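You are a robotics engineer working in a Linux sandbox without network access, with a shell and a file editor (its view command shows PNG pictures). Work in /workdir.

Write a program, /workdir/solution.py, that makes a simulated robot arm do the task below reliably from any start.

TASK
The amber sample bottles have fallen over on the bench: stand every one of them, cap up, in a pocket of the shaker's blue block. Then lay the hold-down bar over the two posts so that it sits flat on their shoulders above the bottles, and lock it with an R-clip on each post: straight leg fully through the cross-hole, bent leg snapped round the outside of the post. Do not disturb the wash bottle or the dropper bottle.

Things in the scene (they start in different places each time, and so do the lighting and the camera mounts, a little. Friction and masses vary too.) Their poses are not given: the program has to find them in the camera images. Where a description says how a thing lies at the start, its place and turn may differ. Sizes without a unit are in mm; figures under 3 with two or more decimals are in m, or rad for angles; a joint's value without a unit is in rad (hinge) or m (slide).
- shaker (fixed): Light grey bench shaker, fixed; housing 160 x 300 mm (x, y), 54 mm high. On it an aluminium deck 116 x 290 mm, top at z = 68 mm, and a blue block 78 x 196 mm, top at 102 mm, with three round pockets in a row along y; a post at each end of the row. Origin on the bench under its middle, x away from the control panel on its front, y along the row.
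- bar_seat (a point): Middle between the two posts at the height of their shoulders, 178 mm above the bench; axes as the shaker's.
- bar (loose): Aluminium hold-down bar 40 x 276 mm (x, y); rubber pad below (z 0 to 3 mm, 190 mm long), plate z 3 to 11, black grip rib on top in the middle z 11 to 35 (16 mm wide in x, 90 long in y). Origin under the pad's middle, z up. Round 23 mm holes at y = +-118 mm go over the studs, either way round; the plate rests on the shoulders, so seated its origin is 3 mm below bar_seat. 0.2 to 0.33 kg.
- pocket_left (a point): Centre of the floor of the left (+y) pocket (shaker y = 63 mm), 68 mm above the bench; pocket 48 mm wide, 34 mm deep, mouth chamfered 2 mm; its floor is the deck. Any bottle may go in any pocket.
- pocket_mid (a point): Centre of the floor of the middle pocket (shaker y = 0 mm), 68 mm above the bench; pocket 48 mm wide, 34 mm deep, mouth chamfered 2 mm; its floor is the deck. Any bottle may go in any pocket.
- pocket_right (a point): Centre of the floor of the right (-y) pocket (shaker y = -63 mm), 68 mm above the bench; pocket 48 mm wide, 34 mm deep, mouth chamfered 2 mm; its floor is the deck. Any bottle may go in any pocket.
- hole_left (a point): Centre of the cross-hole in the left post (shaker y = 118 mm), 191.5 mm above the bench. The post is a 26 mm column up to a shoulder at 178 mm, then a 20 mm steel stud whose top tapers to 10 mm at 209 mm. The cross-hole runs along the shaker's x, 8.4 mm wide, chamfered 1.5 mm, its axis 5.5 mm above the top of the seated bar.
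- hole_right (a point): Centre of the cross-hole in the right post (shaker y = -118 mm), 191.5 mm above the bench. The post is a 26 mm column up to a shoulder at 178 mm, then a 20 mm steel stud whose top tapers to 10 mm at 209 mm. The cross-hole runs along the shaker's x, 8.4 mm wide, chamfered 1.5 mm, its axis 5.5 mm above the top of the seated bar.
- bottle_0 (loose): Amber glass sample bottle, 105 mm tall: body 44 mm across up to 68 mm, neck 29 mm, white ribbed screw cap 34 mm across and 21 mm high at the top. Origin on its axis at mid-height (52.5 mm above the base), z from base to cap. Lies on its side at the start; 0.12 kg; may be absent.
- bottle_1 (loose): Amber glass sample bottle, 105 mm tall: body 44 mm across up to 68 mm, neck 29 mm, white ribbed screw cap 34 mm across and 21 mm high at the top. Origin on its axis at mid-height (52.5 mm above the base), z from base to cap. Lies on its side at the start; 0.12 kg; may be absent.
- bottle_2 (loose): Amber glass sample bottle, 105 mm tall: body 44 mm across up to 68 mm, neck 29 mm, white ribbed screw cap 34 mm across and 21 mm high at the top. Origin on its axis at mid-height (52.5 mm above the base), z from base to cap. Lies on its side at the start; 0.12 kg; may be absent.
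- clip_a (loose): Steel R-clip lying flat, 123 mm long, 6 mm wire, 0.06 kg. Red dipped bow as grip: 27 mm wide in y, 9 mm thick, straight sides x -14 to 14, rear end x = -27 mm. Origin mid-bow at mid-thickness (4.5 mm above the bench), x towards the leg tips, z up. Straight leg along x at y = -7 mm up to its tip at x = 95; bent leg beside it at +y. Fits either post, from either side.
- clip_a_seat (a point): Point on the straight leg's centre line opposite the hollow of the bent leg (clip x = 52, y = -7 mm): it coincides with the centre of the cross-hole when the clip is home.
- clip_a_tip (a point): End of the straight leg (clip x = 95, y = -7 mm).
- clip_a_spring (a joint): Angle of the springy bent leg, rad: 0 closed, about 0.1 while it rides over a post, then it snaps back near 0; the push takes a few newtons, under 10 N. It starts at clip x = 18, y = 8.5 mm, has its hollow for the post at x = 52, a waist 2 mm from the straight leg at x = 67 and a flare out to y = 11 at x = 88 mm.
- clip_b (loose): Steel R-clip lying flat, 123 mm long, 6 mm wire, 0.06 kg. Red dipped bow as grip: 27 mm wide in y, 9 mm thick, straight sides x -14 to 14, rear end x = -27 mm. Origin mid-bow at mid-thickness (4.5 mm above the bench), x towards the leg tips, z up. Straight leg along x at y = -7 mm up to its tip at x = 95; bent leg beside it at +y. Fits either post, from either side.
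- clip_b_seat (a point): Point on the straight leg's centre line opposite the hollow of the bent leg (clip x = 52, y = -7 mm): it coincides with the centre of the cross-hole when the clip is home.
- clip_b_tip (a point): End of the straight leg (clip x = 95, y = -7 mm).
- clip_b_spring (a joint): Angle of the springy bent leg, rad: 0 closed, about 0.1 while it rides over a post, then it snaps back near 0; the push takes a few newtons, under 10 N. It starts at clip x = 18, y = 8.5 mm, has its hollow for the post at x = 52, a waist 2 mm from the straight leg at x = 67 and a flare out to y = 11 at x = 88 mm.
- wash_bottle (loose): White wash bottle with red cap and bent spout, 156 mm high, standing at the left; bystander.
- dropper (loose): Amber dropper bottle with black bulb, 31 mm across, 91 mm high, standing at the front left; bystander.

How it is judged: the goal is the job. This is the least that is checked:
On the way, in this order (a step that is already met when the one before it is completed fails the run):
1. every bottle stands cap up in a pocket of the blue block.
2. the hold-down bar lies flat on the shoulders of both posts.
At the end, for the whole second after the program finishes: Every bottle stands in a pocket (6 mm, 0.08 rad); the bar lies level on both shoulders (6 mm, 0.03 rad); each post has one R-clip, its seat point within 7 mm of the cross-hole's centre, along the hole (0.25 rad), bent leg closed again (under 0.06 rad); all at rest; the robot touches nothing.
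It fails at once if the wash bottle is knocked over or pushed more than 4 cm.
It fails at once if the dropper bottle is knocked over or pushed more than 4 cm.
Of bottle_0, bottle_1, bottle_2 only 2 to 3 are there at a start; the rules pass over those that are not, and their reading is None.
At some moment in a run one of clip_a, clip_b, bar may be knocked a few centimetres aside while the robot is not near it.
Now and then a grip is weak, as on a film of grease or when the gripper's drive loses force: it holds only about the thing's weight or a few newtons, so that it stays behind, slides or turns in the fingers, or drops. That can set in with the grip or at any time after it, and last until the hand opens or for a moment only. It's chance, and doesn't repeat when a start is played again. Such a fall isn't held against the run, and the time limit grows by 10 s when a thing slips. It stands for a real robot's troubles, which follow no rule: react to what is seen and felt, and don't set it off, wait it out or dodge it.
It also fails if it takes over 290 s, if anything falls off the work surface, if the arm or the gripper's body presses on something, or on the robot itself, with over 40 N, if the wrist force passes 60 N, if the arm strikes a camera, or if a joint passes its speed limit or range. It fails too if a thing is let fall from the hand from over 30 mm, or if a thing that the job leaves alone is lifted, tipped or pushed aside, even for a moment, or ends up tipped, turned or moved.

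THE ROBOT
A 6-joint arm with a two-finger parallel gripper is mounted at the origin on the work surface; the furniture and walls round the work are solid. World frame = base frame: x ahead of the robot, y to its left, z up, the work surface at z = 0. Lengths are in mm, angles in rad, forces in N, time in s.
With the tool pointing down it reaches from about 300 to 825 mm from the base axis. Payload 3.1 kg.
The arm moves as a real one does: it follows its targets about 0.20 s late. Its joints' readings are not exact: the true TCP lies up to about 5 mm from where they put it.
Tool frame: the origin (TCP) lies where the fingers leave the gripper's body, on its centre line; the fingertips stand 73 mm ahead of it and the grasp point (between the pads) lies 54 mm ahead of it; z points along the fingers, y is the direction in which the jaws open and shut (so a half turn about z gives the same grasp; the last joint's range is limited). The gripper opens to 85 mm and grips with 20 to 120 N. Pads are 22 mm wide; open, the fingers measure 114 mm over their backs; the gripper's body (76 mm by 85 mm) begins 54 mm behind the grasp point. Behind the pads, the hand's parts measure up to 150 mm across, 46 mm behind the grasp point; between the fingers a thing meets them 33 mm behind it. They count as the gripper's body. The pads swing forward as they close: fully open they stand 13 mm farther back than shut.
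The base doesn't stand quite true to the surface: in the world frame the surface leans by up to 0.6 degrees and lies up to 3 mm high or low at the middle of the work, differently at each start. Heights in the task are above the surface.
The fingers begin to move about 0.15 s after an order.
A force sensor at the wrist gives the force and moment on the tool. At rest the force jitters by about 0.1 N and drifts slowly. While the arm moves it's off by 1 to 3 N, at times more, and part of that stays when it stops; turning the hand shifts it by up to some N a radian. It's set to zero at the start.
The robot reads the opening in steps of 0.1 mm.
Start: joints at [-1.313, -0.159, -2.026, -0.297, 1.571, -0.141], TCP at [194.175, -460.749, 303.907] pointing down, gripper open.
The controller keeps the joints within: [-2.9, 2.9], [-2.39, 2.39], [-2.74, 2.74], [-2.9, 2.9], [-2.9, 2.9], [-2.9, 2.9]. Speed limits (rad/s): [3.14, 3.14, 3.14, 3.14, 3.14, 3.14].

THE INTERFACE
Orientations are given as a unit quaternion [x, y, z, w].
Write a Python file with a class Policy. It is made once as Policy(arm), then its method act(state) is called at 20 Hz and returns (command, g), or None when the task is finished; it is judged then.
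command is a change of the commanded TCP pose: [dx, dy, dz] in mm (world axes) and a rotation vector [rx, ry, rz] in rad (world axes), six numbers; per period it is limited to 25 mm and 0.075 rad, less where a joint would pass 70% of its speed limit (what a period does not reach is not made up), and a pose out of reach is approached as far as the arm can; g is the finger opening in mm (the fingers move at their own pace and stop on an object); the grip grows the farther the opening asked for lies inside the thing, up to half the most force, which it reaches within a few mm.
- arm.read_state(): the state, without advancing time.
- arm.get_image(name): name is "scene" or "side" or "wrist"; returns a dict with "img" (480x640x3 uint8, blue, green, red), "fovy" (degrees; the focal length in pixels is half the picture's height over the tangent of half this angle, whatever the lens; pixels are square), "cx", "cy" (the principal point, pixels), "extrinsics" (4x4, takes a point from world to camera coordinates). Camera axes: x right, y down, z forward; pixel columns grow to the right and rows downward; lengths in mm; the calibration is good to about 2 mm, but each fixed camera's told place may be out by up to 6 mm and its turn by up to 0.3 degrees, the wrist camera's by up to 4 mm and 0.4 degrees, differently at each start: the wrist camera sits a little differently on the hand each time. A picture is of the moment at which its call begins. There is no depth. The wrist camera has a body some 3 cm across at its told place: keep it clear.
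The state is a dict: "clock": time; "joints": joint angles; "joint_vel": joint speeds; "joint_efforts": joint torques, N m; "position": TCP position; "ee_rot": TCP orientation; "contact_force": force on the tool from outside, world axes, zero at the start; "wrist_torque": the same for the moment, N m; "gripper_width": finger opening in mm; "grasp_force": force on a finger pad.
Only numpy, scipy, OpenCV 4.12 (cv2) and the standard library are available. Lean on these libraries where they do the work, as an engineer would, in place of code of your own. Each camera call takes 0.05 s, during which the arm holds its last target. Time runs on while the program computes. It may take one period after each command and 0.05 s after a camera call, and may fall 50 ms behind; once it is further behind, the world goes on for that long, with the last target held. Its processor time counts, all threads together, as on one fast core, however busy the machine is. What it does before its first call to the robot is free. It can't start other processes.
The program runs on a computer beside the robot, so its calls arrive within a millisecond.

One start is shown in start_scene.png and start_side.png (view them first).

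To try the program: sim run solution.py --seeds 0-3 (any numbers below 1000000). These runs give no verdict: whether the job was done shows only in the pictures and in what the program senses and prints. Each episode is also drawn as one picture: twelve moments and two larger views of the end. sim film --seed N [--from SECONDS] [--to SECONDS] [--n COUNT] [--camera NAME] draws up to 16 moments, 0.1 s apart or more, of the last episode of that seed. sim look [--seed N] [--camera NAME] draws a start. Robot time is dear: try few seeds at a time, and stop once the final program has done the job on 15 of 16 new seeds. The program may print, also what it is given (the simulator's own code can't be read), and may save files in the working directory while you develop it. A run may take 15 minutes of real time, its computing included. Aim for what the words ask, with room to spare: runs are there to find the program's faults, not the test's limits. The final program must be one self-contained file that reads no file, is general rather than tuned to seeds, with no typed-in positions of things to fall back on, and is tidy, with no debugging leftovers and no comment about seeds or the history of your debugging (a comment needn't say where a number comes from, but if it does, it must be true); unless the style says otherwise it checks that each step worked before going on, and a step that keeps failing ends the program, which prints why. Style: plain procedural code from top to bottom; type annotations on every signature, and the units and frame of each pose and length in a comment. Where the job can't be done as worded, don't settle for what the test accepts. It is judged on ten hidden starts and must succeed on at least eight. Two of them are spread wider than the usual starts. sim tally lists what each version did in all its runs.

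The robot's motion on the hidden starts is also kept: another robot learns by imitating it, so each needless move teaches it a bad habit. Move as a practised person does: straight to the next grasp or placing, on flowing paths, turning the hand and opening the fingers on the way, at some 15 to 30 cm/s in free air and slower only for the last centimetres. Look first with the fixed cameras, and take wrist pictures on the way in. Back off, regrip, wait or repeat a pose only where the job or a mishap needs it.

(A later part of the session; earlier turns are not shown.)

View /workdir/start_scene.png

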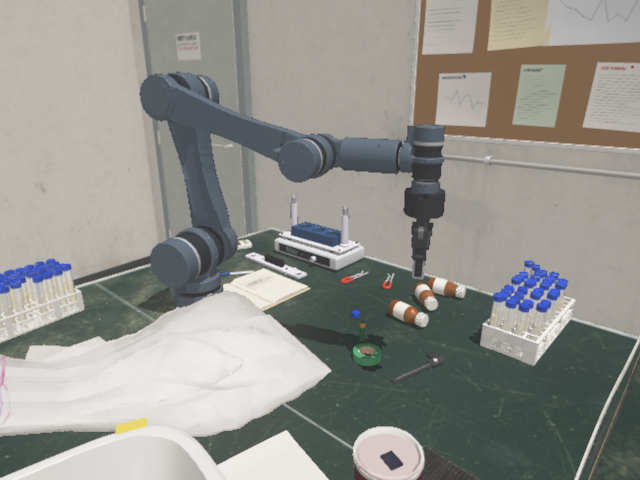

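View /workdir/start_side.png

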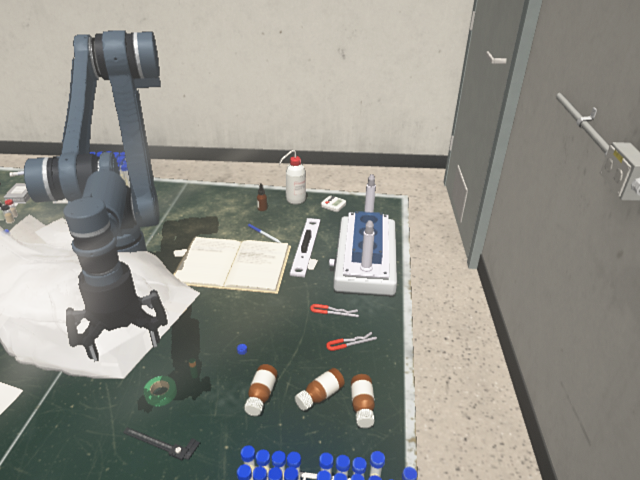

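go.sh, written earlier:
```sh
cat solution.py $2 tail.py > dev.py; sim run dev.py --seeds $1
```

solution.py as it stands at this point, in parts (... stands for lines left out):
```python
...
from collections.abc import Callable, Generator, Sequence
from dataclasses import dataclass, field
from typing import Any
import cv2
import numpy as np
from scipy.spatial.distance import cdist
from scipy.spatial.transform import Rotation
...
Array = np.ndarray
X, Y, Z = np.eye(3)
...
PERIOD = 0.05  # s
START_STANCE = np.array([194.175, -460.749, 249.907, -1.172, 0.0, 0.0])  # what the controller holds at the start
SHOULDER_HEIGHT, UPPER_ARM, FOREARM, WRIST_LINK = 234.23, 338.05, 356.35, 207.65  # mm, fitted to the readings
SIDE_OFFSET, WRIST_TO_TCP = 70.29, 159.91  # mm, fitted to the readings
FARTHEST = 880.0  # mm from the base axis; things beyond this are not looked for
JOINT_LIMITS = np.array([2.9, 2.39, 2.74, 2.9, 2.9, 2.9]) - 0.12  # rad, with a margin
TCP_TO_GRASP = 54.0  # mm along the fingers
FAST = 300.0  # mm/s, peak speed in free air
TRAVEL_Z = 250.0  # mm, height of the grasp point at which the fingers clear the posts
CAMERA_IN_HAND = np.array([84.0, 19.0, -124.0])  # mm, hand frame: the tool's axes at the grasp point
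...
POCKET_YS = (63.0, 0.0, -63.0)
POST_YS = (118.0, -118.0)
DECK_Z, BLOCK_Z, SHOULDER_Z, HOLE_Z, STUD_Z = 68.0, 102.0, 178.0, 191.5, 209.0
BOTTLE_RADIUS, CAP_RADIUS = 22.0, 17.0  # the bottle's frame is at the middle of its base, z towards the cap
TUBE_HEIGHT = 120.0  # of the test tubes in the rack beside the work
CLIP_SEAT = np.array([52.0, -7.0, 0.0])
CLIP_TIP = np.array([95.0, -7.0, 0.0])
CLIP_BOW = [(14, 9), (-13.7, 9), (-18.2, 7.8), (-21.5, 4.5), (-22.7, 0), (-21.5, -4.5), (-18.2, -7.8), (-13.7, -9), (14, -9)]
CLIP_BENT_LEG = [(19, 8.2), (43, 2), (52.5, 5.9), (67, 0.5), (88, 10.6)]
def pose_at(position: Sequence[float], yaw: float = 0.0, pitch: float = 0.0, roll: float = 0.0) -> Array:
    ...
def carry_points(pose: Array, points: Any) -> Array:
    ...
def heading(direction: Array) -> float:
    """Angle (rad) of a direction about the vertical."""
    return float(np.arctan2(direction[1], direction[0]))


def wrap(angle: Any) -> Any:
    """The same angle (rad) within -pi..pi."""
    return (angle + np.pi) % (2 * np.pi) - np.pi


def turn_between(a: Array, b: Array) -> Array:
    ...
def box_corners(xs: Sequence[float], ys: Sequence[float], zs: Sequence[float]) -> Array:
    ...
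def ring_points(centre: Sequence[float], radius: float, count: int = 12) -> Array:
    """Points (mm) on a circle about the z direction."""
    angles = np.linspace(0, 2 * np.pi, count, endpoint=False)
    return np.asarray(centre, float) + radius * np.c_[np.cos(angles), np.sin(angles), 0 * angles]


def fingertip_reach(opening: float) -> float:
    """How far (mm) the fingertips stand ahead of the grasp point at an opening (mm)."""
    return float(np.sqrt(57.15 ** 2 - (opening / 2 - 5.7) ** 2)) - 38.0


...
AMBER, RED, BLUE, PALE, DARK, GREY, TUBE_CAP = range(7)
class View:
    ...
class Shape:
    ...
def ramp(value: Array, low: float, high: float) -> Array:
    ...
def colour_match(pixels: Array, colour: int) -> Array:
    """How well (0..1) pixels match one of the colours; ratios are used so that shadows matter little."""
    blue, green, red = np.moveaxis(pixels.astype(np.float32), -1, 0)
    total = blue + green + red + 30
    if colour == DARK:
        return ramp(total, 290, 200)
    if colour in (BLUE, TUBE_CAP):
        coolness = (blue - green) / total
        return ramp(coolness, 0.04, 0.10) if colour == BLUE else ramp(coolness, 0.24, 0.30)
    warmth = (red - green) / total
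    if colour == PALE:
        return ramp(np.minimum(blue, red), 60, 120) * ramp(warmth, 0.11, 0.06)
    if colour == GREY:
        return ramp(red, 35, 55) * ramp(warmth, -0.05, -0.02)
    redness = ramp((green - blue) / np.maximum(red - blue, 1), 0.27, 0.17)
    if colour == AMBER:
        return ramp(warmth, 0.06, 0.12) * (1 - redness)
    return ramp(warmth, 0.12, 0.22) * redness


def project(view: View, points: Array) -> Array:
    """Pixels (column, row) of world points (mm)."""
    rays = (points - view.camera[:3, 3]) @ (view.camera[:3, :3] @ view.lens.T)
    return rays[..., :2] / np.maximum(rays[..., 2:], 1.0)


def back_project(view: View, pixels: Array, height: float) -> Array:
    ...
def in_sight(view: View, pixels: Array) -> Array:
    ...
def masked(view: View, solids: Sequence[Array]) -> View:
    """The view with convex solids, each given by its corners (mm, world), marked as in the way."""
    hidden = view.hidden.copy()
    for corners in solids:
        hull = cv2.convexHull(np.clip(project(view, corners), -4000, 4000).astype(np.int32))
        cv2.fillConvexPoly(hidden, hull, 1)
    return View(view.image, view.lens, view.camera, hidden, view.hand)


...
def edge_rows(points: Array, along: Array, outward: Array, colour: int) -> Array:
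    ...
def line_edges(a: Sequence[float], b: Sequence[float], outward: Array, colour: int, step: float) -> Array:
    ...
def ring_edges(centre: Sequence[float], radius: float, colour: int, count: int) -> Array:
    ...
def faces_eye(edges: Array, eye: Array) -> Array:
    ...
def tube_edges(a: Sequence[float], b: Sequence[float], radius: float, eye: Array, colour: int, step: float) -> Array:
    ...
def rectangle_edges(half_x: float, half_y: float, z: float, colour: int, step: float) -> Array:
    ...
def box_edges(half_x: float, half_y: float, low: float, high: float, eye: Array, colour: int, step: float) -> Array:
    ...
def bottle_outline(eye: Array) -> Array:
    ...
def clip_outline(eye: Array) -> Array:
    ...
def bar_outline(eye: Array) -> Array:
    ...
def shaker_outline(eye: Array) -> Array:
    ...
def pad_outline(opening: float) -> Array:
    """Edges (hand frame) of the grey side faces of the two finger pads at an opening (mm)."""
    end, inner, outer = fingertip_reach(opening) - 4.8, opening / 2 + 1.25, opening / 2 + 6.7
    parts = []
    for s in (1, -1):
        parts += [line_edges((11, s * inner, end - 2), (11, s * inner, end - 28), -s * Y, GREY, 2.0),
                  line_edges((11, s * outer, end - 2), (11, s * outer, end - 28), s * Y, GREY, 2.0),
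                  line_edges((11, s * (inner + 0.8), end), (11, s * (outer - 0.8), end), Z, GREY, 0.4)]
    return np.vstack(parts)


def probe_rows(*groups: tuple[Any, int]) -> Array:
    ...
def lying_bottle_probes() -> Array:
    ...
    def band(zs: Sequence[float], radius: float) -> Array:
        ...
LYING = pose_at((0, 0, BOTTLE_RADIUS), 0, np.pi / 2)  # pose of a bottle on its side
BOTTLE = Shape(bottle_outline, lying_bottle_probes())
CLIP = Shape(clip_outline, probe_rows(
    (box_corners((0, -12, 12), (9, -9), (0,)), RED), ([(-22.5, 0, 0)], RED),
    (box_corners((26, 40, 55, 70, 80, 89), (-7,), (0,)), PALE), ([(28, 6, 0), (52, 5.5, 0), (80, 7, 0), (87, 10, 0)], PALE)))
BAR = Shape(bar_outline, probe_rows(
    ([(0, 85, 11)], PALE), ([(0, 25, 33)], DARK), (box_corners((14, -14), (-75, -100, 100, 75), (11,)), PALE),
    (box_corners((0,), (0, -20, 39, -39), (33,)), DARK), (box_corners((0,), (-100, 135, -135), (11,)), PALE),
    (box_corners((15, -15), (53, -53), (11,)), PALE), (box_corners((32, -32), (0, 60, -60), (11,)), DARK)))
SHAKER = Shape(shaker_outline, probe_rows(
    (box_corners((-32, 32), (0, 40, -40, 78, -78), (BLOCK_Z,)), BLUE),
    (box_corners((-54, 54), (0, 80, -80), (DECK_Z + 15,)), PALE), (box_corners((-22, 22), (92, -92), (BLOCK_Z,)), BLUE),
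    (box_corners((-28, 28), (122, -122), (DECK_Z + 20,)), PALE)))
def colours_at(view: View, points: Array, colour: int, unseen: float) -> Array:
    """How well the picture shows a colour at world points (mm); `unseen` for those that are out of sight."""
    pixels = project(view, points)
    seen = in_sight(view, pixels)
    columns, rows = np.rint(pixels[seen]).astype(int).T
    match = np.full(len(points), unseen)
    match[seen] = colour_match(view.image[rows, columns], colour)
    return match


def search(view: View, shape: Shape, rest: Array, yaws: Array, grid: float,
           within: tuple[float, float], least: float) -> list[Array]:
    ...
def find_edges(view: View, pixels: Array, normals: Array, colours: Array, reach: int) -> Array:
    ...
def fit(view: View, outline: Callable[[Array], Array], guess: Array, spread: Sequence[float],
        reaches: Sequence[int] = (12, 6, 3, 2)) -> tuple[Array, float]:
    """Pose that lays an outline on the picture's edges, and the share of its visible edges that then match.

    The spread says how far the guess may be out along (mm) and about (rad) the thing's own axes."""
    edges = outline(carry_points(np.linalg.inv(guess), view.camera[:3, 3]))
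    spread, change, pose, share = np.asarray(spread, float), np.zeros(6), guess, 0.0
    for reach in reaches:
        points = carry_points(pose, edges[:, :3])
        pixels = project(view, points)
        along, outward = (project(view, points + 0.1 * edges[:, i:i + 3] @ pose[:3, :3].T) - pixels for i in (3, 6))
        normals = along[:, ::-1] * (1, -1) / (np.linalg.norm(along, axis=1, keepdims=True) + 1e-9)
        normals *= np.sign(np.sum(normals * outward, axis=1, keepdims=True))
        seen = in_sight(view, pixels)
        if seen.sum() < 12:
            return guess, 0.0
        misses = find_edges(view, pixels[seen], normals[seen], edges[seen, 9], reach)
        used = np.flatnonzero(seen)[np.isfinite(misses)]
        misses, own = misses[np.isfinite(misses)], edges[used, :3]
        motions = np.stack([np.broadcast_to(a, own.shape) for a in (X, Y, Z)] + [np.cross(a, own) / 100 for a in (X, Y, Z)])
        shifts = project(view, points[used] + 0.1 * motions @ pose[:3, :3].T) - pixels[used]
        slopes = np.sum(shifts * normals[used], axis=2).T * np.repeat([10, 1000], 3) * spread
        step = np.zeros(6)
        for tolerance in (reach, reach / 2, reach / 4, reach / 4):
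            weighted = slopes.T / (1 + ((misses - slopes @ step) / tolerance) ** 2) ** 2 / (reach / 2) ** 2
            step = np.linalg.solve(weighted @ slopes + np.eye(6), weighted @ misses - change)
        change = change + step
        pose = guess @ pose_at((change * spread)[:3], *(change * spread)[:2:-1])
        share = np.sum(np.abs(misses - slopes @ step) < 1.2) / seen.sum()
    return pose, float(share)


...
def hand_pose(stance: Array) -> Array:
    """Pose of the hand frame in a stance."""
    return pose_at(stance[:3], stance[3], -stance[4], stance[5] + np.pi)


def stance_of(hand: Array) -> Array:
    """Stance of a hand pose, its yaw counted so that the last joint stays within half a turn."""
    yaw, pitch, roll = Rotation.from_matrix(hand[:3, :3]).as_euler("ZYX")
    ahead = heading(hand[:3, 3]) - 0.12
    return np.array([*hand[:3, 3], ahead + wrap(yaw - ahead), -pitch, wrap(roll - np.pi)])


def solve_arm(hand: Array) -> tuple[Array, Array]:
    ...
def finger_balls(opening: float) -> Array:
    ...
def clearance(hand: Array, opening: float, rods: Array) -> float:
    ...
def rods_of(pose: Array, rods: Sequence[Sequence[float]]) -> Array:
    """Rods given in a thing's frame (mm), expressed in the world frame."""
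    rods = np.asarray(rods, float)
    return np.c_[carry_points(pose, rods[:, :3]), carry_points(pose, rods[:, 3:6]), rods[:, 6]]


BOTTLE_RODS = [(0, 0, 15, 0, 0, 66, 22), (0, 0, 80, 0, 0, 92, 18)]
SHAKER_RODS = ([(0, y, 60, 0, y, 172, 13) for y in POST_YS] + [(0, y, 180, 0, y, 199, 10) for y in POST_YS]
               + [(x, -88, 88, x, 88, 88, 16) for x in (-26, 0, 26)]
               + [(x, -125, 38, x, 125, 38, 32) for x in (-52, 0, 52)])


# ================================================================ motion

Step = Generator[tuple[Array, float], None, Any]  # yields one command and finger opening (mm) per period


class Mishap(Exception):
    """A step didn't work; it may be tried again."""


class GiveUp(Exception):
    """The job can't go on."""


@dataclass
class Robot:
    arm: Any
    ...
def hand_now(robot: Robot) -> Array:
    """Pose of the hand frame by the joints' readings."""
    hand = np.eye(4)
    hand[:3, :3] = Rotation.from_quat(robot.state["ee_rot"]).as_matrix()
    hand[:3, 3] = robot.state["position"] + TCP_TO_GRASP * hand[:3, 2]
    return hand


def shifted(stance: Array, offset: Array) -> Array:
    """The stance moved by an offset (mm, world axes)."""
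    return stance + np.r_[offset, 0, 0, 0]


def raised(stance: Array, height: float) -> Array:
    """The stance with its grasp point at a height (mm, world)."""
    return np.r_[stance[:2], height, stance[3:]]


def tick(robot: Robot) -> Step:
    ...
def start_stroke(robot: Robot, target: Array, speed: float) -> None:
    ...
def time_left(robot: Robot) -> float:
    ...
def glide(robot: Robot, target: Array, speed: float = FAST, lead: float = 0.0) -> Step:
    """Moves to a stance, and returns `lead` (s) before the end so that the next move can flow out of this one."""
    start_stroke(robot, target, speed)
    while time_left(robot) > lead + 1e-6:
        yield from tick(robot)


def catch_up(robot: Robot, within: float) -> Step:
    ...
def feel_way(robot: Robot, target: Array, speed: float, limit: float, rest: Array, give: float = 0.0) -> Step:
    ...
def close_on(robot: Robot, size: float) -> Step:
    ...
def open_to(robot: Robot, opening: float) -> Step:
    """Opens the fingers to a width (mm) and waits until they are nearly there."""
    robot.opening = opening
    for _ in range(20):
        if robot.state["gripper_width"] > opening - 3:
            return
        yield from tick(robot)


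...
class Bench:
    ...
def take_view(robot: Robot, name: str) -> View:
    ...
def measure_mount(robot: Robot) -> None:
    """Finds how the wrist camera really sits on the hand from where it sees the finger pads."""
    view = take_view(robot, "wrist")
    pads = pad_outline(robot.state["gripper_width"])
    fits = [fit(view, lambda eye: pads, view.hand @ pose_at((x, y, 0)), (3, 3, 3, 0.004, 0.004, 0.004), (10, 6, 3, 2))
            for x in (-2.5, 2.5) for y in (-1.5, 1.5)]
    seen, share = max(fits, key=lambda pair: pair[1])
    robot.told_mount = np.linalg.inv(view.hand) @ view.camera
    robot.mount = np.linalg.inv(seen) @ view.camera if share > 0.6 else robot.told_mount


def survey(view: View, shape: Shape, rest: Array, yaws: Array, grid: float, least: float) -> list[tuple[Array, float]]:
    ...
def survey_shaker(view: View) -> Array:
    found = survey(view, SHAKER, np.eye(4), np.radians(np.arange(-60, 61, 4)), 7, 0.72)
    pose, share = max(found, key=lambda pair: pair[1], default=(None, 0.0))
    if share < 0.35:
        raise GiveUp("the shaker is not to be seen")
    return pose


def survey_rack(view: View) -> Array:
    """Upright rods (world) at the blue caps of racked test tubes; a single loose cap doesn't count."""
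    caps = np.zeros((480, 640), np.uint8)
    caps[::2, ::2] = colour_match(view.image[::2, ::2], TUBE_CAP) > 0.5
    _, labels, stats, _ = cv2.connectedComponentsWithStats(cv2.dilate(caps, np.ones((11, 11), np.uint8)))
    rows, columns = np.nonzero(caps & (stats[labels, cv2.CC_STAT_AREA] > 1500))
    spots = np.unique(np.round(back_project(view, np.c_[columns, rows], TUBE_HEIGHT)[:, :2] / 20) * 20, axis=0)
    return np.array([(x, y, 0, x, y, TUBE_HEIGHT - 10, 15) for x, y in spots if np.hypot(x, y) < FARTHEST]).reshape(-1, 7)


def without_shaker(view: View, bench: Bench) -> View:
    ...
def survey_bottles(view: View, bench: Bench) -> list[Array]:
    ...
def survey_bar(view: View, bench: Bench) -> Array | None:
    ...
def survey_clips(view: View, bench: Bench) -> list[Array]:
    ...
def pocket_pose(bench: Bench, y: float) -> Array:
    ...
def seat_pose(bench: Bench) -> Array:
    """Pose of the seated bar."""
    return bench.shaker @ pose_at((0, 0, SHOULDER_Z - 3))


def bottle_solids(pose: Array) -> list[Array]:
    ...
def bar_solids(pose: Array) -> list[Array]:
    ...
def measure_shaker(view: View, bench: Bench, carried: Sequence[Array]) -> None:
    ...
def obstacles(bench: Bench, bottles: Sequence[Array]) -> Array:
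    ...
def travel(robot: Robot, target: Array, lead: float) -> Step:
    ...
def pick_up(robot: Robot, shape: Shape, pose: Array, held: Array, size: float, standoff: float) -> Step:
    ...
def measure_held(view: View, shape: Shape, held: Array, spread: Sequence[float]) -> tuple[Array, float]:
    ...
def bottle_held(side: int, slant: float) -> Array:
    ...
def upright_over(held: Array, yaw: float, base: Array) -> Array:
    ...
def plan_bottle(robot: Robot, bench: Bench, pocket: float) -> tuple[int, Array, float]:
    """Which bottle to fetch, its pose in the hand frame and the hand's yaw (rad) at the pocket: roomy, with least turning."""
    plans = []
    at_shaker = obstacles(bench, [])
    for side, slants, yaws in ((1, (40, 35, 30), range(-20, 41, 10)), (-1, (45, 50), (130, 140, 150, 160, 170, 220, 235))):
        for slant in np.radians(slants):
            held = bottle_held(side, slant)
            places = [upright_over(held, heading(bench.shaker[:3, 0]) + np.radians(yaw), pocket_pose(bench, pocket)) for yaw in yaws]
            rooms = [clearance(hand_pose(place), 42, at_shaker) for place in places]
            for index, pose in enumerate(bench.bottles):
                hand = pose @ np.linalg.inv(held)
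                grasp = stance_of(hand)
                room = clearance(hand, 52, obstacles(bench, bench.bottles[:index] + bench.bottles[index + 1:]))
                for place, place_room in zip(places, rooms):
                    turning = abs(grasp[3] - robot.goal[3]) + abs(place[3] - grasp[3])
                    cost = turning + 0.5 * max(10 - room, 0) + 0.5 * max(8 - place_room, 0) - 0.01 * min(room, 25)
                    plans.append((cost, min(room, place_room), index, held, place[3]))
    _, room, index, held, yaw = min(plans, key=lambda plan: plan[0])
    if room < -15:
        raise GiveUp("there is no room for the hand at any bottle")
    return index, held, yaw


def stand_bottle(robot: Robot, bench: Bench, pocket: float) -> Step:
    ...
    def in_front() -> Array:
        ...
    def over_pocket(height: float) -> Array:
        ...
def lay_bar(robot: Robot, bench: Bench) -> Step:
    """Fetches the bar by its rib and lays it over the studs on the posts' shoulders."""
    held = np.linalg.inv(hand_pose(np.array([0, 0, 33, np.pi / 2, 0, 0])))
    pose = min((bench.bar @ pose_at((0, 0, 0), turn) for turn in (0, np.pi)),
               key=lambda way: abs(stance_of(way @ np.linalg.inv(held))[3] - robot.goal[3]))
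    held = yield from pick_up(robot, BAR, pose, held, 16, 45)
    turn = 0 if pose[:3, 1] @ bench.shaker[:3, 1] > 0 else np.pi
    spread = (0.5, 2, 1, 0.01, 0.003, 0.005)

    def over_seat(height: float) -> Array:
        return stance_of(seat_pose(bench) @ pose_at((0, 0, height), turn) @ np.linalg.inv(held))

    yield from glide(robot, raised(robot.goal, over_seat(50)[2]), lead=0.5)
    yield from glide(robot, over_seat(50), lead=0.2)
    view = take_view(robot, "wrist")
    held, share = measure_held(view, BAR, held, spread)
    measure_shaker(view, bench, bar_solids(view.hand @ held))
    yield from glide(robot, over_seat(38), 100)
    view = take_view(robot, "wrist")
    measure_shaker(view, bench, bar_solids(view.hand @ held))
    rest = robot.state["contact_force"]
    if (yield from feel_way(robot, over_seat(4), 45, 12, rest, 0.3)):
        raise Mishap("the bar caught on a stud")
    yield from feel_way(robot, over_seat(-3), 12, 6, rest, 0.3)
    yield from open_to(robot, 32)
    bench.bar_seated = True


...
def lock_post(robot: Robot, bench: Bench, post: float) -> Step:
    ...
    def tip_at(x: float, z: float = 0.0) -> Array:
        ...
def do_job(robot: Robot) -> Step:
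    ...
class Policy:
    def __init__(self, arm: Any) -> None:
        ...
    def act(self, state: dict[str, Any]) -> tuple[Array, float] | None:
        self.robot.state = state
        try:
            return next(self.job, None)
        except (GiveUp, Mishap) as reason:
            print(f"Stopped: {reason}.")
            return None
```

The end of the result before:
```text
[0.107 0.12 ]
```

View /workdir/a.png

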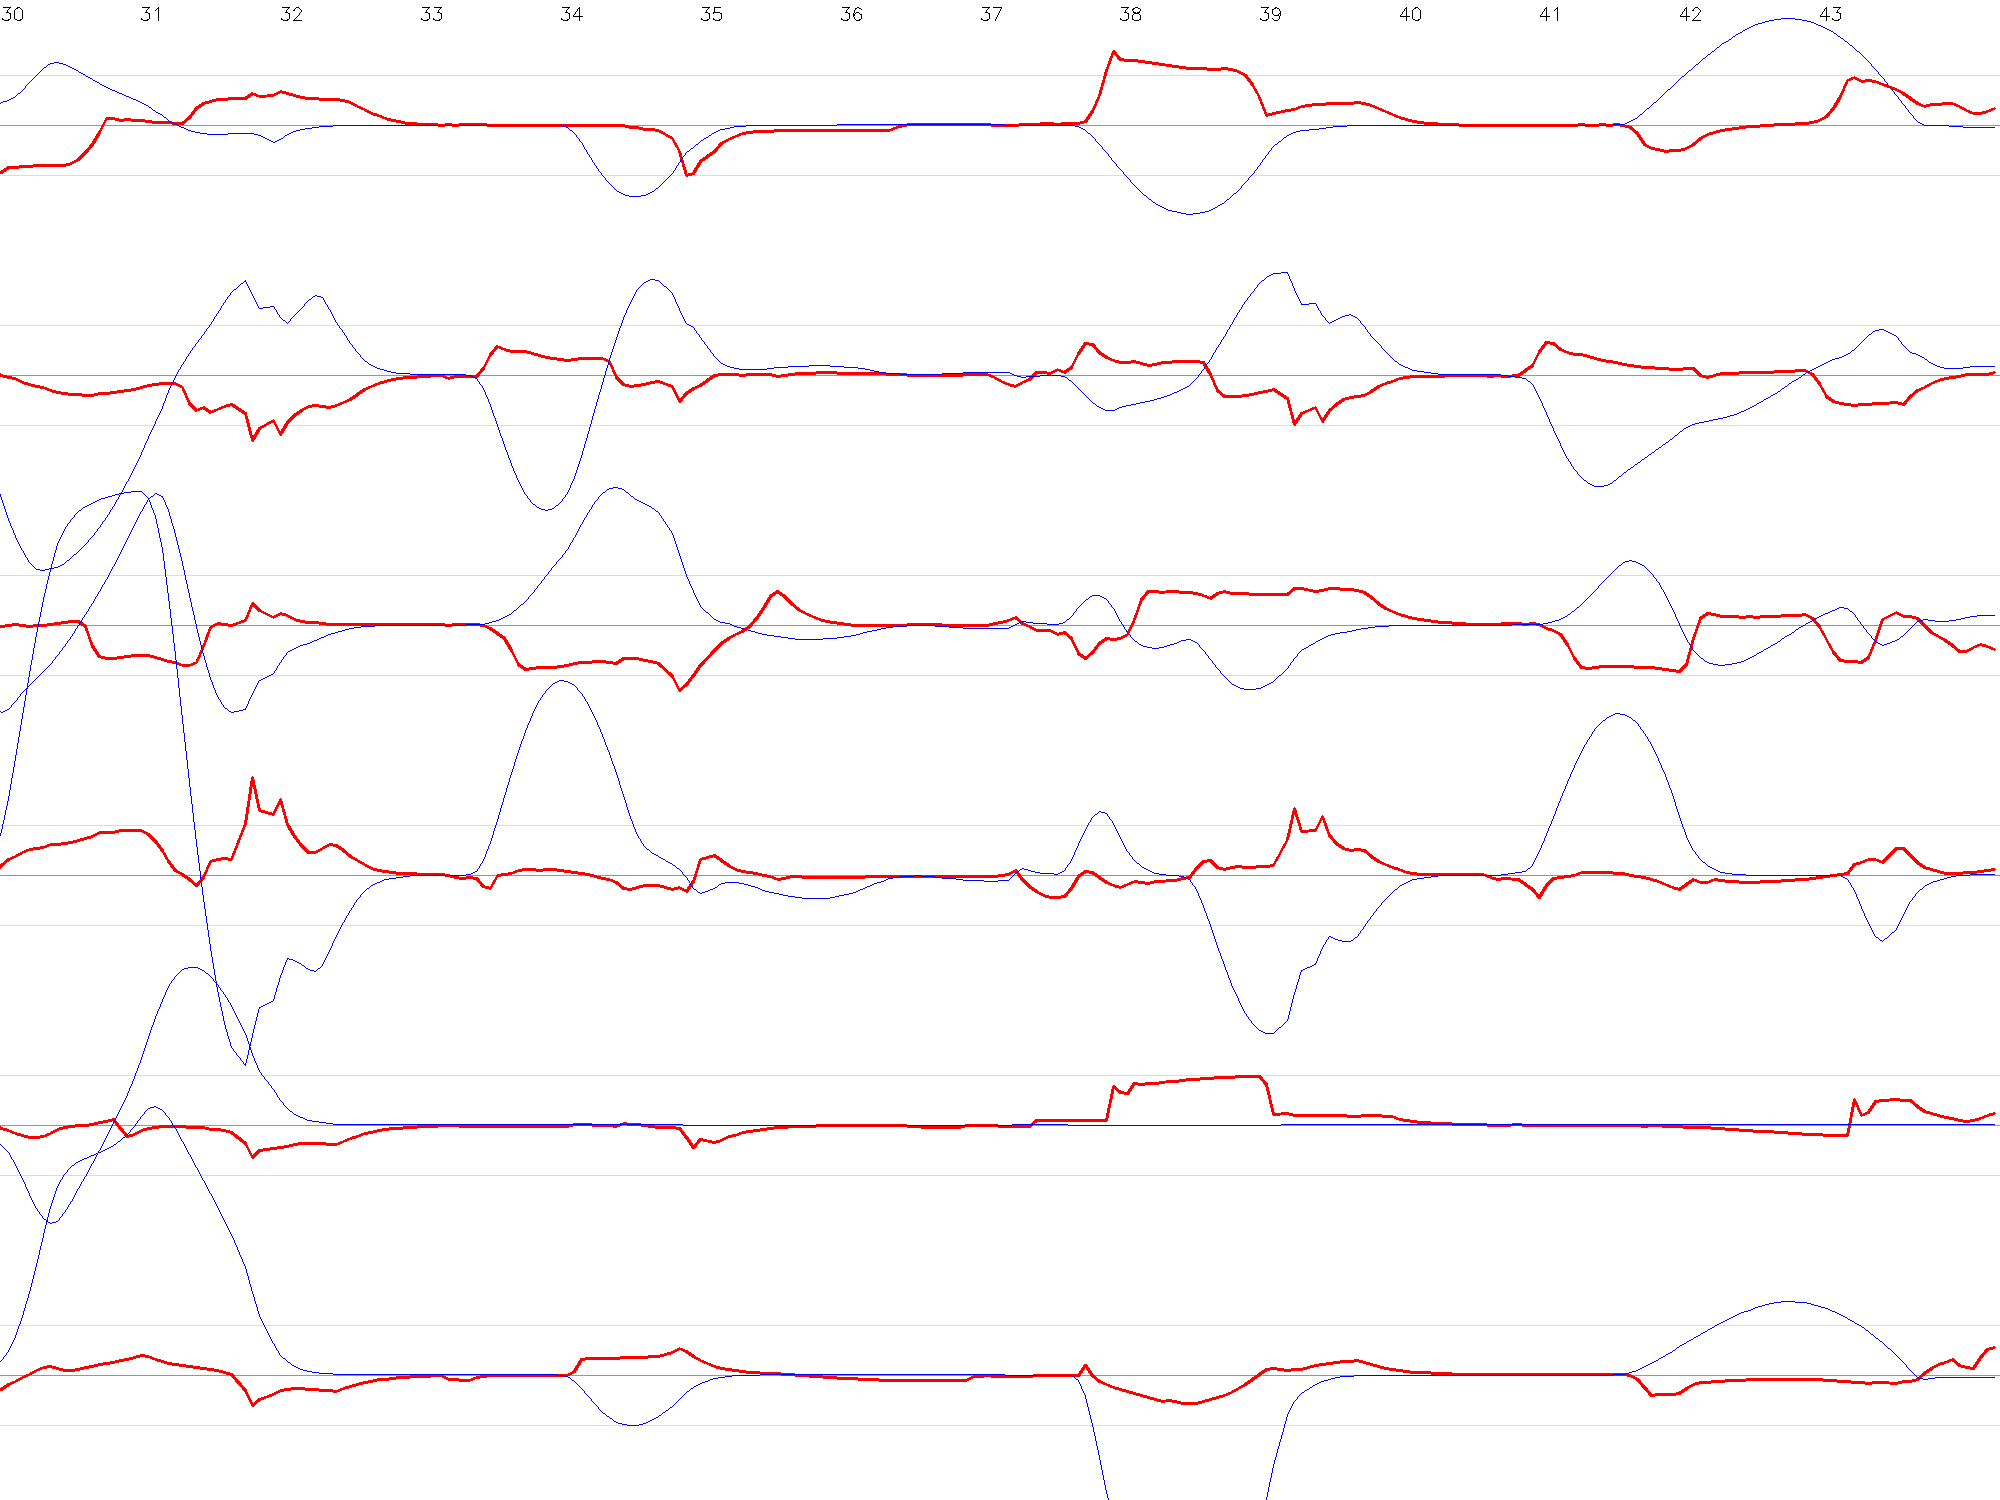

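```bash
cd /workdir; cat > solution.py <<'E'
"""Load the shaker: stand the bottles in its block, lay the bar on its posts and lock it with two R-clips.

Lengths are in mm, angles in rad, forces in N and times in s throughout.
A "pose" is a 4x4 matrix from a thing's own frame to the world frame, unless its comment names another frame.
The "hand frame" has the tool's axes and its origin at the grasp point.
A "stance" is the hand's [x, y, z, yaw, tilt, roll]: the grasp point in the world frame, the heading of the
camera's side of the hand, the swing of the fingers from straight down towards that side, and the sideways lean.
A "rod" is a row of two end points and a radius: a capsule that stands in for a thing when room is judged.
"""
from collections.abc import Callable, Generator, Sequence
from dataclasses import dataclass, field, replace
from typing import Any

import cv2
import numpy as np
from scipy.spatial.distance import cdist
from scipy.spatial.transform import Rotation

cv2.setNumThreads(1)
Array = np.ndarray
Step = Generator[tuple[Array, float], None, Any]  # yields a command and a finger opening (mm) each period
X, Y, Z = np.eye(3)

# The robot.
PERIOD = 0.05  # s
START_STANCE = np.array([194.175, -460.749, 249.907, -1.172, 0.0, 0.0])  # the controller's first target
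SHOULDER_HEIGHT, UPPER_ARM, FOREARM, WRIST_LINK = 234.23, 338.05, 356.35, 207.65  # mm, fitted to the readings
SIDE_OFFSET, WRIST_TO_TCP = 70.29, 159.91  # mm, fitted to the readings
TCP_TO_GRASP = 54.0  # mm along the fingers
JOINT_LIMITS = np.array([2.9, 2.39, 2.74, 2.9, 2.9, 2.9]) - 0.12  # rad, with a margin
CAMERA_IN_HAND = (84.0, 19.0, -124.0)  # mm, hand frame
FARTHEST = 880.0  # mm from the base axis; things are not looked for beyond
FAST = 300.0  # mm/s, peak speed in free air
TRAVEL_Z = 250.0  # mm, world; height of the grasp point at which the fingers clear the posts
TRIES = 5  # of one step before the program ends

# The things, in mm and each in its own frame; a bottle's frame here is at the middle of its base.
POCKET_YS, POST_YS = (63.0, 0.0, -63.0), (118.0, -118.0)
DECK_Z, BLOCK_Z, SHOULDER_Z, HOLE_Z, STUD_Z = 68.0, 102.0, 178.0, 191.5, 209.0
BOTTLE_RADIUS, CAP_MIDDLE = 22.0, 95.0
CLIP_SEAT, CLIP_TIP = np.array([52.0, -7.0, 0.0]), np.array([95.0, -7.0, 0.0])
CLIP_BOW = [(14, 9), (-13.7, 9), (-18.2, 7.8), (-21.5, 4.5), (-22.7, 0), (-21.5, -4.5), (-18.2, -7.8), (-13.7, -9),
            (14, -9)]
CLIP_BENT_LEG = [(19, 8.2), (43, 2), (52.5, 5.9), (67, 0.5), (88, 10.6)]
TUBE_HEIGHT = 120.0  # of the racked test tubes beside the work


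class Mishap(Exception):
    """A step didn't work; it may be tried again."""


class Lost(Mishap):
    """A mishap after which the thing has to be looked for."""


class GiveUp(Exception):
    """The job can't go on."""


# ================================================================ geometry

def pose_at(position: Sequence[float] = (0, 0, 0), yaw: float = 0.0, pitch: float = 0.0, roll: float = 0.0) -> Array:
    """Pose from a position (mm) and turns (rad) about z, the new y and the new x."""
    pose = np.eye(4)
    pose[:3, :3] = Rotation.from_euler("ZYX", [yaw, pitch, roll]).as_matrix()
    pose[:3, 3] = position
    return pose


def carry_points(pose: Array, points: Any) -> Array:
    """Points (mm) of a thing's frame, expressed in the frame that its pose is given in."""
    return np.asarray(points, float) @ pose[:3, :3].T + pose[:3, 3]


def heading(direction: Array) -> float:
    """Angle (rad) of a direction about the vertical."""
    return float(np.arctan2(direction[1], direction[0]))


def wrap(angle: float) -> float:
    """The same angle (rad) within -pi..pi."""
    return (angle + np.pi) % (2 * np.pi) - np.pi


def turn_between(a: Array, b: Array) -> Array:
    """Rotation vector (rad, axes of the frame they are given in) that takes pose a to pose b."""
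    return Rotation.from_matrix(b[:3, :3] @ a[:3, :3].T).as_rotvec()


def box_corners(xs: Sequence[float], ys: Sequence[float], zs: Sequence[float]) -> Array:
    """All combinations of the given coordinates (mm), as points."""
    return np.array([(x, y, z) for x in xs for y in ys for z in zs], float)


def ring_points(centre: Sequence[float], radius: float, count: int = 12) -> Array:
    """Points (mm) on a circle about the z direction."""
    angles = np.linspace(0, 2 * np.pi, count, endpoint=False)
    return np.asarray(centre, float) + radius * np.c_[np.cos(angles), np.sin(angles), 0 * angles]


def fingertip_reach(opening: float) -> float:
    """How far (mm) the fingertips stand ahead of the grasp point at an opening (mm)."""
    return float(np.sqrt(57.15 ** 2 - (opening / 2 - 5.7) ** 2)) - 38.0


# ================================================================ what the things look like
# An edge is a row of a point (mm), the direction along it, the direction out of its colour, and that colour.
# An outline gives the edges that an eye sees; eye and edges are in the thing's own frame.

AMBER, RED, BLUE, PALE, DARK, GREY, TUBE_CAP = range(7)


@dataclass
class Shape:
    name: str
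    outline: Callable[[Array], Array]
    probes: Array  # rows of a surface point (mm, own frame) and its colour; the first one anchors a search
    rods: Sequence[Sequence[float]]  # mm, own frame
    rest: Array  # pose when it lies on the bench at the origin
    width: float = 0.0  # mm between the pads
    play: Sequence[float] = ()  # how far it may sit off in a sound grip, along (mm) and about (rad) its axes


def edge_rows(points: Array, along: Array, outward: Array, colour: int) -> Array:
    return np.hstack([*np.broadcast_arrays(points, along, outward), np.full((len(points), 1), colour)])


def line_edges(a: Sequence[float], b: Sequence[float], outward: Array, colour: int, step: float) -> Array:
    """Edges every step (mm) of a straight line from a to b (mm)."""
    start, span = np.asarray(a, float), np.subtract(b, a)
    length = np.linalg.norm(span)
    count = max(int(length / step), 1)
    return edge_rows(start + np.outer((np.arange(count) + 0.5) / count, span), span / length, outward, colour)


def ring_edges(centre: Sequence[float], radius: float, colour: int, count: int) -> Array:
    """Edges of a circle (mm) about z with its colour inside."""
    radial = ring_points((0, 0, 0), 1.0, count)
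    return edge_rows(np.asarray(centre) + radius * radial, radial[:, [1, 0, 2]] * (-1, 1, 0), radial, colour)


def facing(edges: Array, eye: Array) -> Array:
    """Whether each edge's outward direction points to the eye's side."""
    return np.sum((eye - edges[:, :3]) * edges[:, 6:9], axis=1) > 0


def tube_edges(a: Sequence[float], b: Sequence[float], radius: float, eye: Array, colour: int) -> Array:
    """The two sides of a cylinder from a to b (mm), as seen from the eye."""
    axis = line_edges(a, b, Z, colour, 3.0)
    along = axis[0, 3:6]
    toward = eye - axis[0, :3] - along * ((eye - axis[0, :3]) @ along)
    distance = max(np.linalg.norm(toward), radius + 1)
    cos = radius / distance
    across = np.cross(along, toward) / distance * np.sqrt(1 - cos ** 2)
    normals = [toward / distance * cos + side * across for side in (1, -1)]
    return np.vstack([edge_rows(axis[:, :3] + radius * normal, along, normal, colour) for normal in normals])


def rectangle_edges(half_x: float, half_y: float, z: float, colour: int, step: float) -> Array:
    """Edges of a level rectangle (mm) about the origin, short of its corners."""
    x, y = half_x - 2, half_y - 2
    sides = [line_edges((s * half_x, -y, z), (s * half_x, y, z), s * X, colour, step) for s in (1, -1)]
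    ends = [line_edges((-x, s * half_y, z), (x, s * half_y, z), s * Y, colour, step / 3) for s in (1, -1)]
    return np.vstack(sides + ends)


def box_edges(half_x: float, half_y: float, low: float, high: float, eye: Array, colour: int, step: float) -> Array:
    """Silhouette of a box (mm) seen from above: the foot of the walls that face the eye, the top of the others."""
    top, foot = (rectangle_edges(half_x, half_y, z, colour, step) for z in (high, low))
    return np.where(facing(top, eye)[:, None], foot, top)


def bottle_outline(eye: Array) -> Array:
    bands = ((4, 16, 22.0, AMBER), (21, 52, 22.3, PALE), (57, 67, 22.0, AMBER), (87, 102, 17.2, PALE))
    parts = [tube_edges((0, 0, low), (0, 0, high), radius, eye, colour) for low, high, radius, colour in bands]
    rims = ((1.0, 21.4, AMBER, -1, True), (18.0, 22.3, AMBER, 1, False), (54.0, 22.3, AMBER, -1, False),
            (84.5, 17.0, PALE, -1, False), (104.7, 16.3, PALE, 1, True))
    for z, radius, colour, way, is_end in rims:
        ring = ring_edges((0, 0, z), radius, colour, 32)
        if is_end and (eye[2] - z) * way > 0:
            parts.append(ring[~facing(ring, eye)])
        else:
            ring = ring[facing(ring, eye)]
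            ring[:, 6:9] = way * Z
            parts.append(ring)
    return np.vstack(parts)


def clip_outline(eye: Array) -> Array:
    parts = [tube_edges((25, -7, 0), (91, -7, 0), 3.0, eye, PALE)]
    for wire, radius, colour in ((CLIP_BOW, 4.5, RED), (CLIP_BENT_LEG[:2], 3.0, PALE), (CLIP_BENT_LEG[3:], 3.0, PALE)):
        parts += [tube_edges((*a, 0), (*b, 0), radius, eye, colour) for a, b in zip(wire, wire[1:])]
    tip = ring_edges((92, -7, 0), 3.0, PALE, 16)
    return np.vstack(parts + [tip[tip[:, 6] > 0.5]])


def bar_outline(eye: Array) -> Array:
    plate = rectangle_edges(20, 138, 11, PALE, 8.0)
    parts = [plate[~facing(plate, eye)], box_edges(8, 45, 11, 34, eye, DARK, 8.0)]
    for side in (1, -1):
        hole = ring_edges((0, side * 118, 11), 11.5, DARK, 16)
        parts += [hole[facing(hole, eye)], ring_edges((0, side * 62, 11.5), 4.0, DARK, 12)]
    return np.vstack(parts)


def shaker_outline(eye: Array) -> Array:
    parts = [box_edges(39, 98, DECK_Z, BLOCK_Z, eye, BLUE, 5.0)]
    for y in POCKET_YS:
        for z, other_z in ((DECK_Z, BLOCK_Z - 2), (BLOCK_Z - 2, DECK_Z)):
            rim = ring_edges((0, y, z), 24.0, BLUE, 24)
            crossing = eye + (rim[:, :3] - eye) * (other_z - eye[2]) / (z - eye[2])
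            rim[:, 6:9] *= -1
            parts.append(rim[np.hypot(crossing[:, 0], crossing[:, 1] - y) < 23])
    parts += [ring_edges(screw, 4.0, DARK, 10) for screw in box_corners((48, -48), (135, -135), (DECK_Z + 1,))]
    return np.vstack(parts)


def pad_edges(opening: float) -> Array:
    """Edges (hand frame) of the grey side faces of the two finger pads at an opening (mm)."""
    end, inner, outer = fingertip_reach(opening) - 4.8, opening / 2 + 1.25, opening / 2 + 6.7
    parts = []
    for s in (1, -1):
        parts += [line_edges((11, s * inner, end - 2), (11, s * inner, end - 28), -s * Y, GREY, 2.0),
                  line_edges((11, s * outer, end - 2), (11, s * outer, end - 28), s * Y, GREY, 2.0),
                  line_edges((11, s * (inner + 0.8), end), (11, s * (outer - 0.8), end), Z, GREY, 0.4)]
    return np.vstack(parts)


def probe_rows(*groups: tuple[Any, int]) -> Array:
    return np.vstack([np.c_[points, np.full(len(points), colour)] for points, colour in groups])


def bottle_band(heights: Sequence[float], radius: float) -> Array:
    """Points (mm) on a bottle's -x side, which is up when it lies."""
    return np.array([(-radius * np.cos(a), radius * np.sin(a), z) for z in heights for a in (0, 0.6, -0.6)])


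BOTTLE = Shape(
    "bottle", bottle_outline,
    probe_rows((bottle_band((63, 58), 22), AMBER), (bottle_band((23, 36, 49), 22), PALE),
               (bottle_band((13, 6), 22), AMBER), (bottle_band((76,), 17), AMBER), (bottle_band((89, 100), 17), PALE)),
    [(0, 0, 15, 0, 0, 66, 22), (0, 0, 80, 0, 0, 92, 18)],
    pose_at((0, 0, BOTTLE_RADIUS), 0, np.pi / 2), 34.0, (1.5, 1.5, 1.5, 0.01, 0.015, 1e-4))
CLIP = Shape(
    "clip", clip_outline,
    probe_rows((box_corners((0, -12, 12), (9, -9), (0,)), RED), ([(-22.5, 0, 0)], RED),
               (box_corners((26, 40, 55, 70, 80, 89), (-7,), (0,)), PALE),
               ([(28, 6, 0), (52, 5.5, 0), (80, 7, 0), (87, 10, 0)], PALE)),
    [(-22, y, 0, 91, y, 0, 4.5) for y in (9, -9)],
    pose_at((0, 0, 4.5)), 27.0, (2, 1, 0.3, 0.003, 0.003, 0.02))
BAR = Shape(
    "bar", bar_outline,
    probe_rows(([(0, 85, 11)], PALE), ([(0, 25, 33)], DARK), (box_corners((14, -14), (-75, -100, 100, 75), (11,)), PALE),
               (box_corners((0,), (0, -20, 39, -39), (33,)), DARK), (box_corners((0,), (-100, 135, -135), (11,)), PALE),
               (box_corners((15, -15), (53, -53), (11,)), PALE), (box_corners((32, -32), (0, 60, -60), (11,)), DARK)),
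    [(x, -132, 6, x, 132, 6, 6) for x in (14, 0, -14)] + [(0, -37, 27, 0, 37, 27, 8)],
    pose_at(), 16.0, (0.7, 2, 1, 0.005, 0.003, 0.005))
SHAKER = Shape(
    "shaker", shaker_outline,
    probe_rows((box_corners((-32, 32), (0, 40, -40, 78, -78), (BLOCK_Z,)), BLUE),
               (box_corners((-54, 54), (0, 80, -80), (83,)), PALE), (box_corners((-22, 22), (92, -92), (BLOCK_Z,)), BLUE),
               (box_corners((-28, 28), (122, -122), (88,)), PALE)),
    [(0, y, low, 0, y, high, radius) for y in POST_YS for low, high, radius in ((60, 172, 13), (180, 199, 10))]
    + [(x, -88, 88, x, 88, 88, 16) for x in (-26, 0, 26)] + [(x, -125, 38, x, 125, 38, 32) for x in (-52, 0, 52)],
    pose_at())


# ================================================================ finding things in pictures

@dataclass
class View:
    image: Array  # blue, green, red
    lens: Array  # 3x3 camera matrix, pixels
    camera: Array  # pose of the camera
    hidden: Array  # 1 on pixels where something known is in the way
    hand: Array | None = None  # in wrist pictures, the pose of the hand frame


def ramp(value: Array, low: float, high: float) -> Array:
    return np.clip((value - low) / (high - low), 0, 1)


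def colour_match(pixels: Array, colour: int) -> Array:
    """How well (0..1) pixels match one of the colours; ratios are used so that shadows matter little."""
    blue, green, red = np.moveaxis(pixels.astype(np.float32), -1, 0)
    total = blue + green + red + 30
    if colour == DARK:
        return ramp(total, 290, 200)
    if colour in (BLUE, TUBE_CAP):
        coolness = (blue - green) / total
        return ramp(coolness, 0.04, 0.10) if colour == BLUE else ramp(coolness, 0.24, 0.30)
    warmth = (red - green) / total
    if colour == PALE:
        return ramp(np.minimum(blue, red), 60, 120) * ramp(warmth, 0.11, 0.06)
    if colour == GREY:
        return ramp(red, 35, 55) * ramp(warmth, -0.05, -0.02)
    redness = ramp((green - blue) / np.maximum(red - blue, 1), 0.27, 0.17)
    if colour == AMBER:
        return ramp(warmth, 0.06, 0.12) * (1 - redness)
    return ramp(warmth, 0.12, 0.22) * redness


def project(view: View, points: Array) -> Array:
    """Pixels (column, row) of world points (mm)."""
    rays = (points - view.camera[:3, 3]) @ (view.camera[:3, :3] @ view.lens.T)
    return rays[..., :2] / np.maximum(rays[..., 2:], 1.0)


def back_project(view: View, pixels: Array, height: float) -> Array:
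    """World points (mm) at a height (mm) that the pixels (column, row) look at."""
    rays = np.c_[pixels, np.ones(len(pixels))] @ np.linalg.inv(view.lens).T @ view.camera[:3, :3].T
    eye = view.camera[:3, 3]
    return eye + rays * ((height - eye[2]) / np.minimum(rays[:, 2:], -1e-3))


def in_sight(view: View, pixels: Array) -> Array:
    """Whether each pixel (column, row) lies in the picture and is not hidden."""
    columns, rows = np.clip(np.rint(pixels), 0, (639, 479)).astype(int).T
    return (columns > 2) & (columns < 637) & (rows > 2) & (rows < 477) & (view.hidden[rows, columns] == 0)


def masked(view: View, solids: Sequence[Array]) -> View:
    """The view with convex solids, each given by its corners (mm, world), marked as in the way."""
    hidden = view.hidden.copy()
    for corners in solids:
        cv2.fillConvexPoly(hidden, cv2.convexHull(np.clip(project(view, corners), -4000, 4000).astype(np.int32)), 1)
    return replace(view, hidden=hidden)


def colours_at(view: View, points: Array, colour: int, unseen: float) -> Array:
    """How well the picture shows a colour at world points (mm); `unseen` for those that are out of sight."""
    pixels = project(view, points)
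    seen = in_sight(view, pixels)
    columns, rows = np.rint(pixels[seen]).astype(int).T
    match = np.full(len(points), unseen)
    match[seen] = colour_match(view.image[rows, columns], colour)
    return match


def search(view: View, shape: Shape, rest: Array, yaws: Array, grid: float, within: tuple[float, float],
           least: float) -> list[Array]:
    """Rough poses, best first, at which at least the share `least` of a shape's probes show their colour.

    Tried is the pose `rest`, turned about the vertical by the yaws (rad) and moved on a grid (mm) by up to
    `within` (mm, world x and y)."""
    anchor = shape.probes[0, :3]
    steps = [np.arange(-most, most + 1, grid) for most in (*within, 0)]
    spots = carry_points(rest, anchor) + np.stack(np.meshgrid(*steps), -1).reshape(-1, 3)
    spots = spots[np.hypot(spots[:, 0], spots[:, 1]) < FARTHEST]
    spots = spots[colours_at(view, spots, int(shape.probes[0, 3]), 0.0) > 0.5]
    turns = Rotation.from_rotvec(np.outer(yaws, Z)).as_matrix() @ rest[:3, :3]
    turn = np.repeat(np.arange(len(turns)), len(spots))
    origins = np.tile(spots, (len(turns), 1)) - (turns @ anchor)[turn]
    misses = np.zeros(len(turn))
    for count, probe in enumerate(shape.probes[1:]):
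        misses += 1 - colours_at(view, origins + (turns @ probe[:3])[turn], int(probe[3]), 0.6)
        alive = misses < (1 - least) * min(len(shape.probes), 4 + 2 * count)
        turn, origins, misses = turn[alive], origins[alive], misses[alive]
    anchors, found = origins + (turns @ anchor)[turn], []
    while len(misses) and np.isfinite(misses.min()) and len(found) < 8:
        first = misses.argmin()
        same = cdist(anchors, origins[first] + shape.probes[:, :3] @ turns[turn[first]].T).min(axis=1) < 22
        best = same & (misses < misses[first] + 0.5) & (np.cos(yaws[turn] - yaws[turn[first]]) > 0.9)
        pose = pose_at(origins[best].mean(axis=0))
        pose[:3, :3] = Rotation.from_matrix(turns[turn[best]]).mean().as_matrix()
        found.append(pose)
        misses[same] = np.inf
    return found


def find_edges(view: View, pixels: Array, normals: Array, colours: Array, reach: int) -> Array:
    """Distance (pixels) along each normal to where its colour ends; nan if it doesn't within reach (pixels)."""
    offsets = np.arange(-reach - 3, reach + 4)
    samples = (pixels[:, None] + offsets[None, :, None] * normals[:, None]).astype(np.float32)
    strip = cv2.remap(view.image, samples, None, cv2.INTER_LINEAR, borderMode=cv2.BORDER_REPLICATE).astype(np.float32)
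    match = np.zeros(strip.shape[:2], np.float32)
    for colour in np.unique(colours):
        match[colours == colour] = colour_match(strip[colours == colour], int(colour))
    inside, outside = (match[:, 1:-5] + match[:, 2:-4]) / 2, (match[:, 4:-2] + match[:, 5:-1]) / 2
    drop = inside - outside
    if view.hand is not None and reach <= 6:  # close up, pale on pale still shows as a step in brightness
        step = ramp(np.abs(strip[:, 2:-4, 1] - strip[:, 4:-2, 1]), 8, 30) * ramp(inside, 0.2, 0.6)
        drop = np.where((colours == PALE)[:, None], np.maximum(drop, 0.55 * step), drop)
    best = np.argmax(drop * (1 - 0.3 * np.abs(offsets[3:-3]) / reach), axis=1)
    rows, window = np.arange(len(pixels)), best[:, None] + np.arange(6)
    change = np.sum(np.diff(strip, axis=1) ** 2, axis=2)[rows[:, None], window] + 1e-3
    distance = np.sum(change * (offsets[window] + 0.5), axis=1) / change.sum(axis=1)
    return np.where(drop[rows, best] > 0.4, distance, np.nan)


def fit(view: View, outline: Callable[[Array], Array], guess: Array, spread: Sequence[float],
        reaches: Sequence[int] = (12, 6, 3, 2)) -> tuple[Array, float]:
    """Pose that lays an outline on the picture's edges, and the share of its visible edges that then match.

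    The spread says how far the guessed pose may be out along (mm) and about (rad) the thing's own axes.
    The edges are sought anew in each round, within that round's reach (pixels)."""
    edges = outline(carry_points(np.linalg.inv(guess), view.camera[:3, 3]))
    spread, change, pose, share = np.asarray(spread, float), np.zeros(6), guess, 0.0
    for reach in reaches:
        points, axes = carry_points(pose, edges[:, :3]), pose[:3, :3].T
        pixels = project(view, points)
        along, outward = (project(view, points + 0.1 * edges[:, i:i + 3] @ axes) - pixels for i in (3, 6))
        normals = along[:, ::-1] * (1, -1) / (np.linalg.norm(along, axis=1, keepdims=True) + 1e-9)
        normals *= np.sign(np.sum(normals * outward, axis=1, keepdims=True))
        seen = np.flatnonzero(in_sight(view, pixels))
        if len(seen) < 12:
            return guess, 0.0
        misses = find_edges(view, pixels[seen], normals[seen], edges[seen, 9], reach)
        used, misses = seen[np.isfinite(misses)], misses[np.isfinite(misses)]
        own = edges[used, :3]
        motions = np.stack([0 * own + axis for axis in (X, Y, Z)] + [np.cross(axis, own) for axis in (X, Y, Z)])
        shifts = (project(view, points[used] + 1e-3 * motions @ axes) - pixels[used]) / 1e-3
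        slopes = np.sum(shifts * normals[used], axis=2).T * spread
        step = np.zeros(6)
        for tolerance in (reach, reach / 2, reach / 4, reach / 4):
            weighted = slopes.T / (1 + ((misses - slopes @ step) / tolerance) ** 2) ** 2 / (reach / 2) ** 2
            step = np.linalg.solve(weighted @ slopes + np.eye(6), weighted @ misses - change)
        change = change + step
        pose = guess @ pose_at((change * spread)[:3], *(change * spread)[:2:-1])
        share = np.sum(np.abs(misses - slopes @ step) < 1.2) / len(seen)
    return pose, float(share)


def best_of(fits: Sequence[tuple[Array, float]]) -> tuple[Array, float]:
    """The pose with the largest share of matching edges, and that share; 0 if there are none."""
    return max(fits, key=lambda pair: pair[1], default=(np.eye(4), 0.0))


# ================================================================ kinematics and room

def hand_pose(stance: Array) -> Array:
    """Pose of the hand frame in a stance."""
    return pose_at(stance[:3], stance[3], -stance[4], stance[5] + np.pi)


def stance_of(hand: Array) -> Array:
    """Stance of a hand pose, its yaw counted so that the last joint stays within half a turn."""
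    yaw, pitch, roll = Rotation.from_matrix(hand[:3, :3]).as_euler("ZYX")
    ahead = heading(hand[:3, 3]) - 0.12
    return np.array([*hand[:3, 3], ahead + wrap(yaw - ahead), -pitch, wrap(roll - np.pi)])


def stance_for(pose: Array, held: Array) -> Array:
    """Stance in which a thing that sits at `held` (pose in the hand frame) has a given pose."""
    return stance_of(pose @ np.linalg.inv(held))


def shifted(stance: Array, offset: Array) -> Array:
    """The stance moved by an offset (mm, world axes)."""
    return stance + np.r_[offset, 0, 0, 0]


def raised(stance: Array, height: float) -> Array:
    """The stance with its grasp point at a height (mm, world)."""
    return np.r_[stance[:2], height, stance[3:]]


def solve_arm(hand: Array) -> tuple[Array, Array]:
    """Joint angles (rad; nan if out of reach) for a hand pose, and the 4th and 5th joints' places (mm, world)."""
    wrist = hand[:3, 3] - (TCP_TO_GRASP + WRIST_TO_TCP) * hand[:3, 2]
    base = heading(wrist) - np.arcsin(SIDE_OFFSET / max(np.hypot(*wrist[:2]), SIDE_OFFSET))
    out, left = np.array([np.cos(base), np.sin(base), 0]), np.array([-np.sin(base), np.cos(base), 0])
    pitch = np.arctan2(-hand[2, 2], hand[:3, 2] @ out)
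    link = np.sin(pitch) * out + np.cos(pitch) * Z
    fourth = wrist - WRIST_LINK * link
    radial, rise = fourth @ out, fourth[2] - SHOULDER_HEIGHT
    cos = (radial ** 2 + rise ** 2 - UPPER_ARM ** 2 - FOREARM ** 2) / (2 * UPPER_ARM * FOREARM)
    bend = np.arccos(cos) if abs(cos) < 0.97 else np.nan
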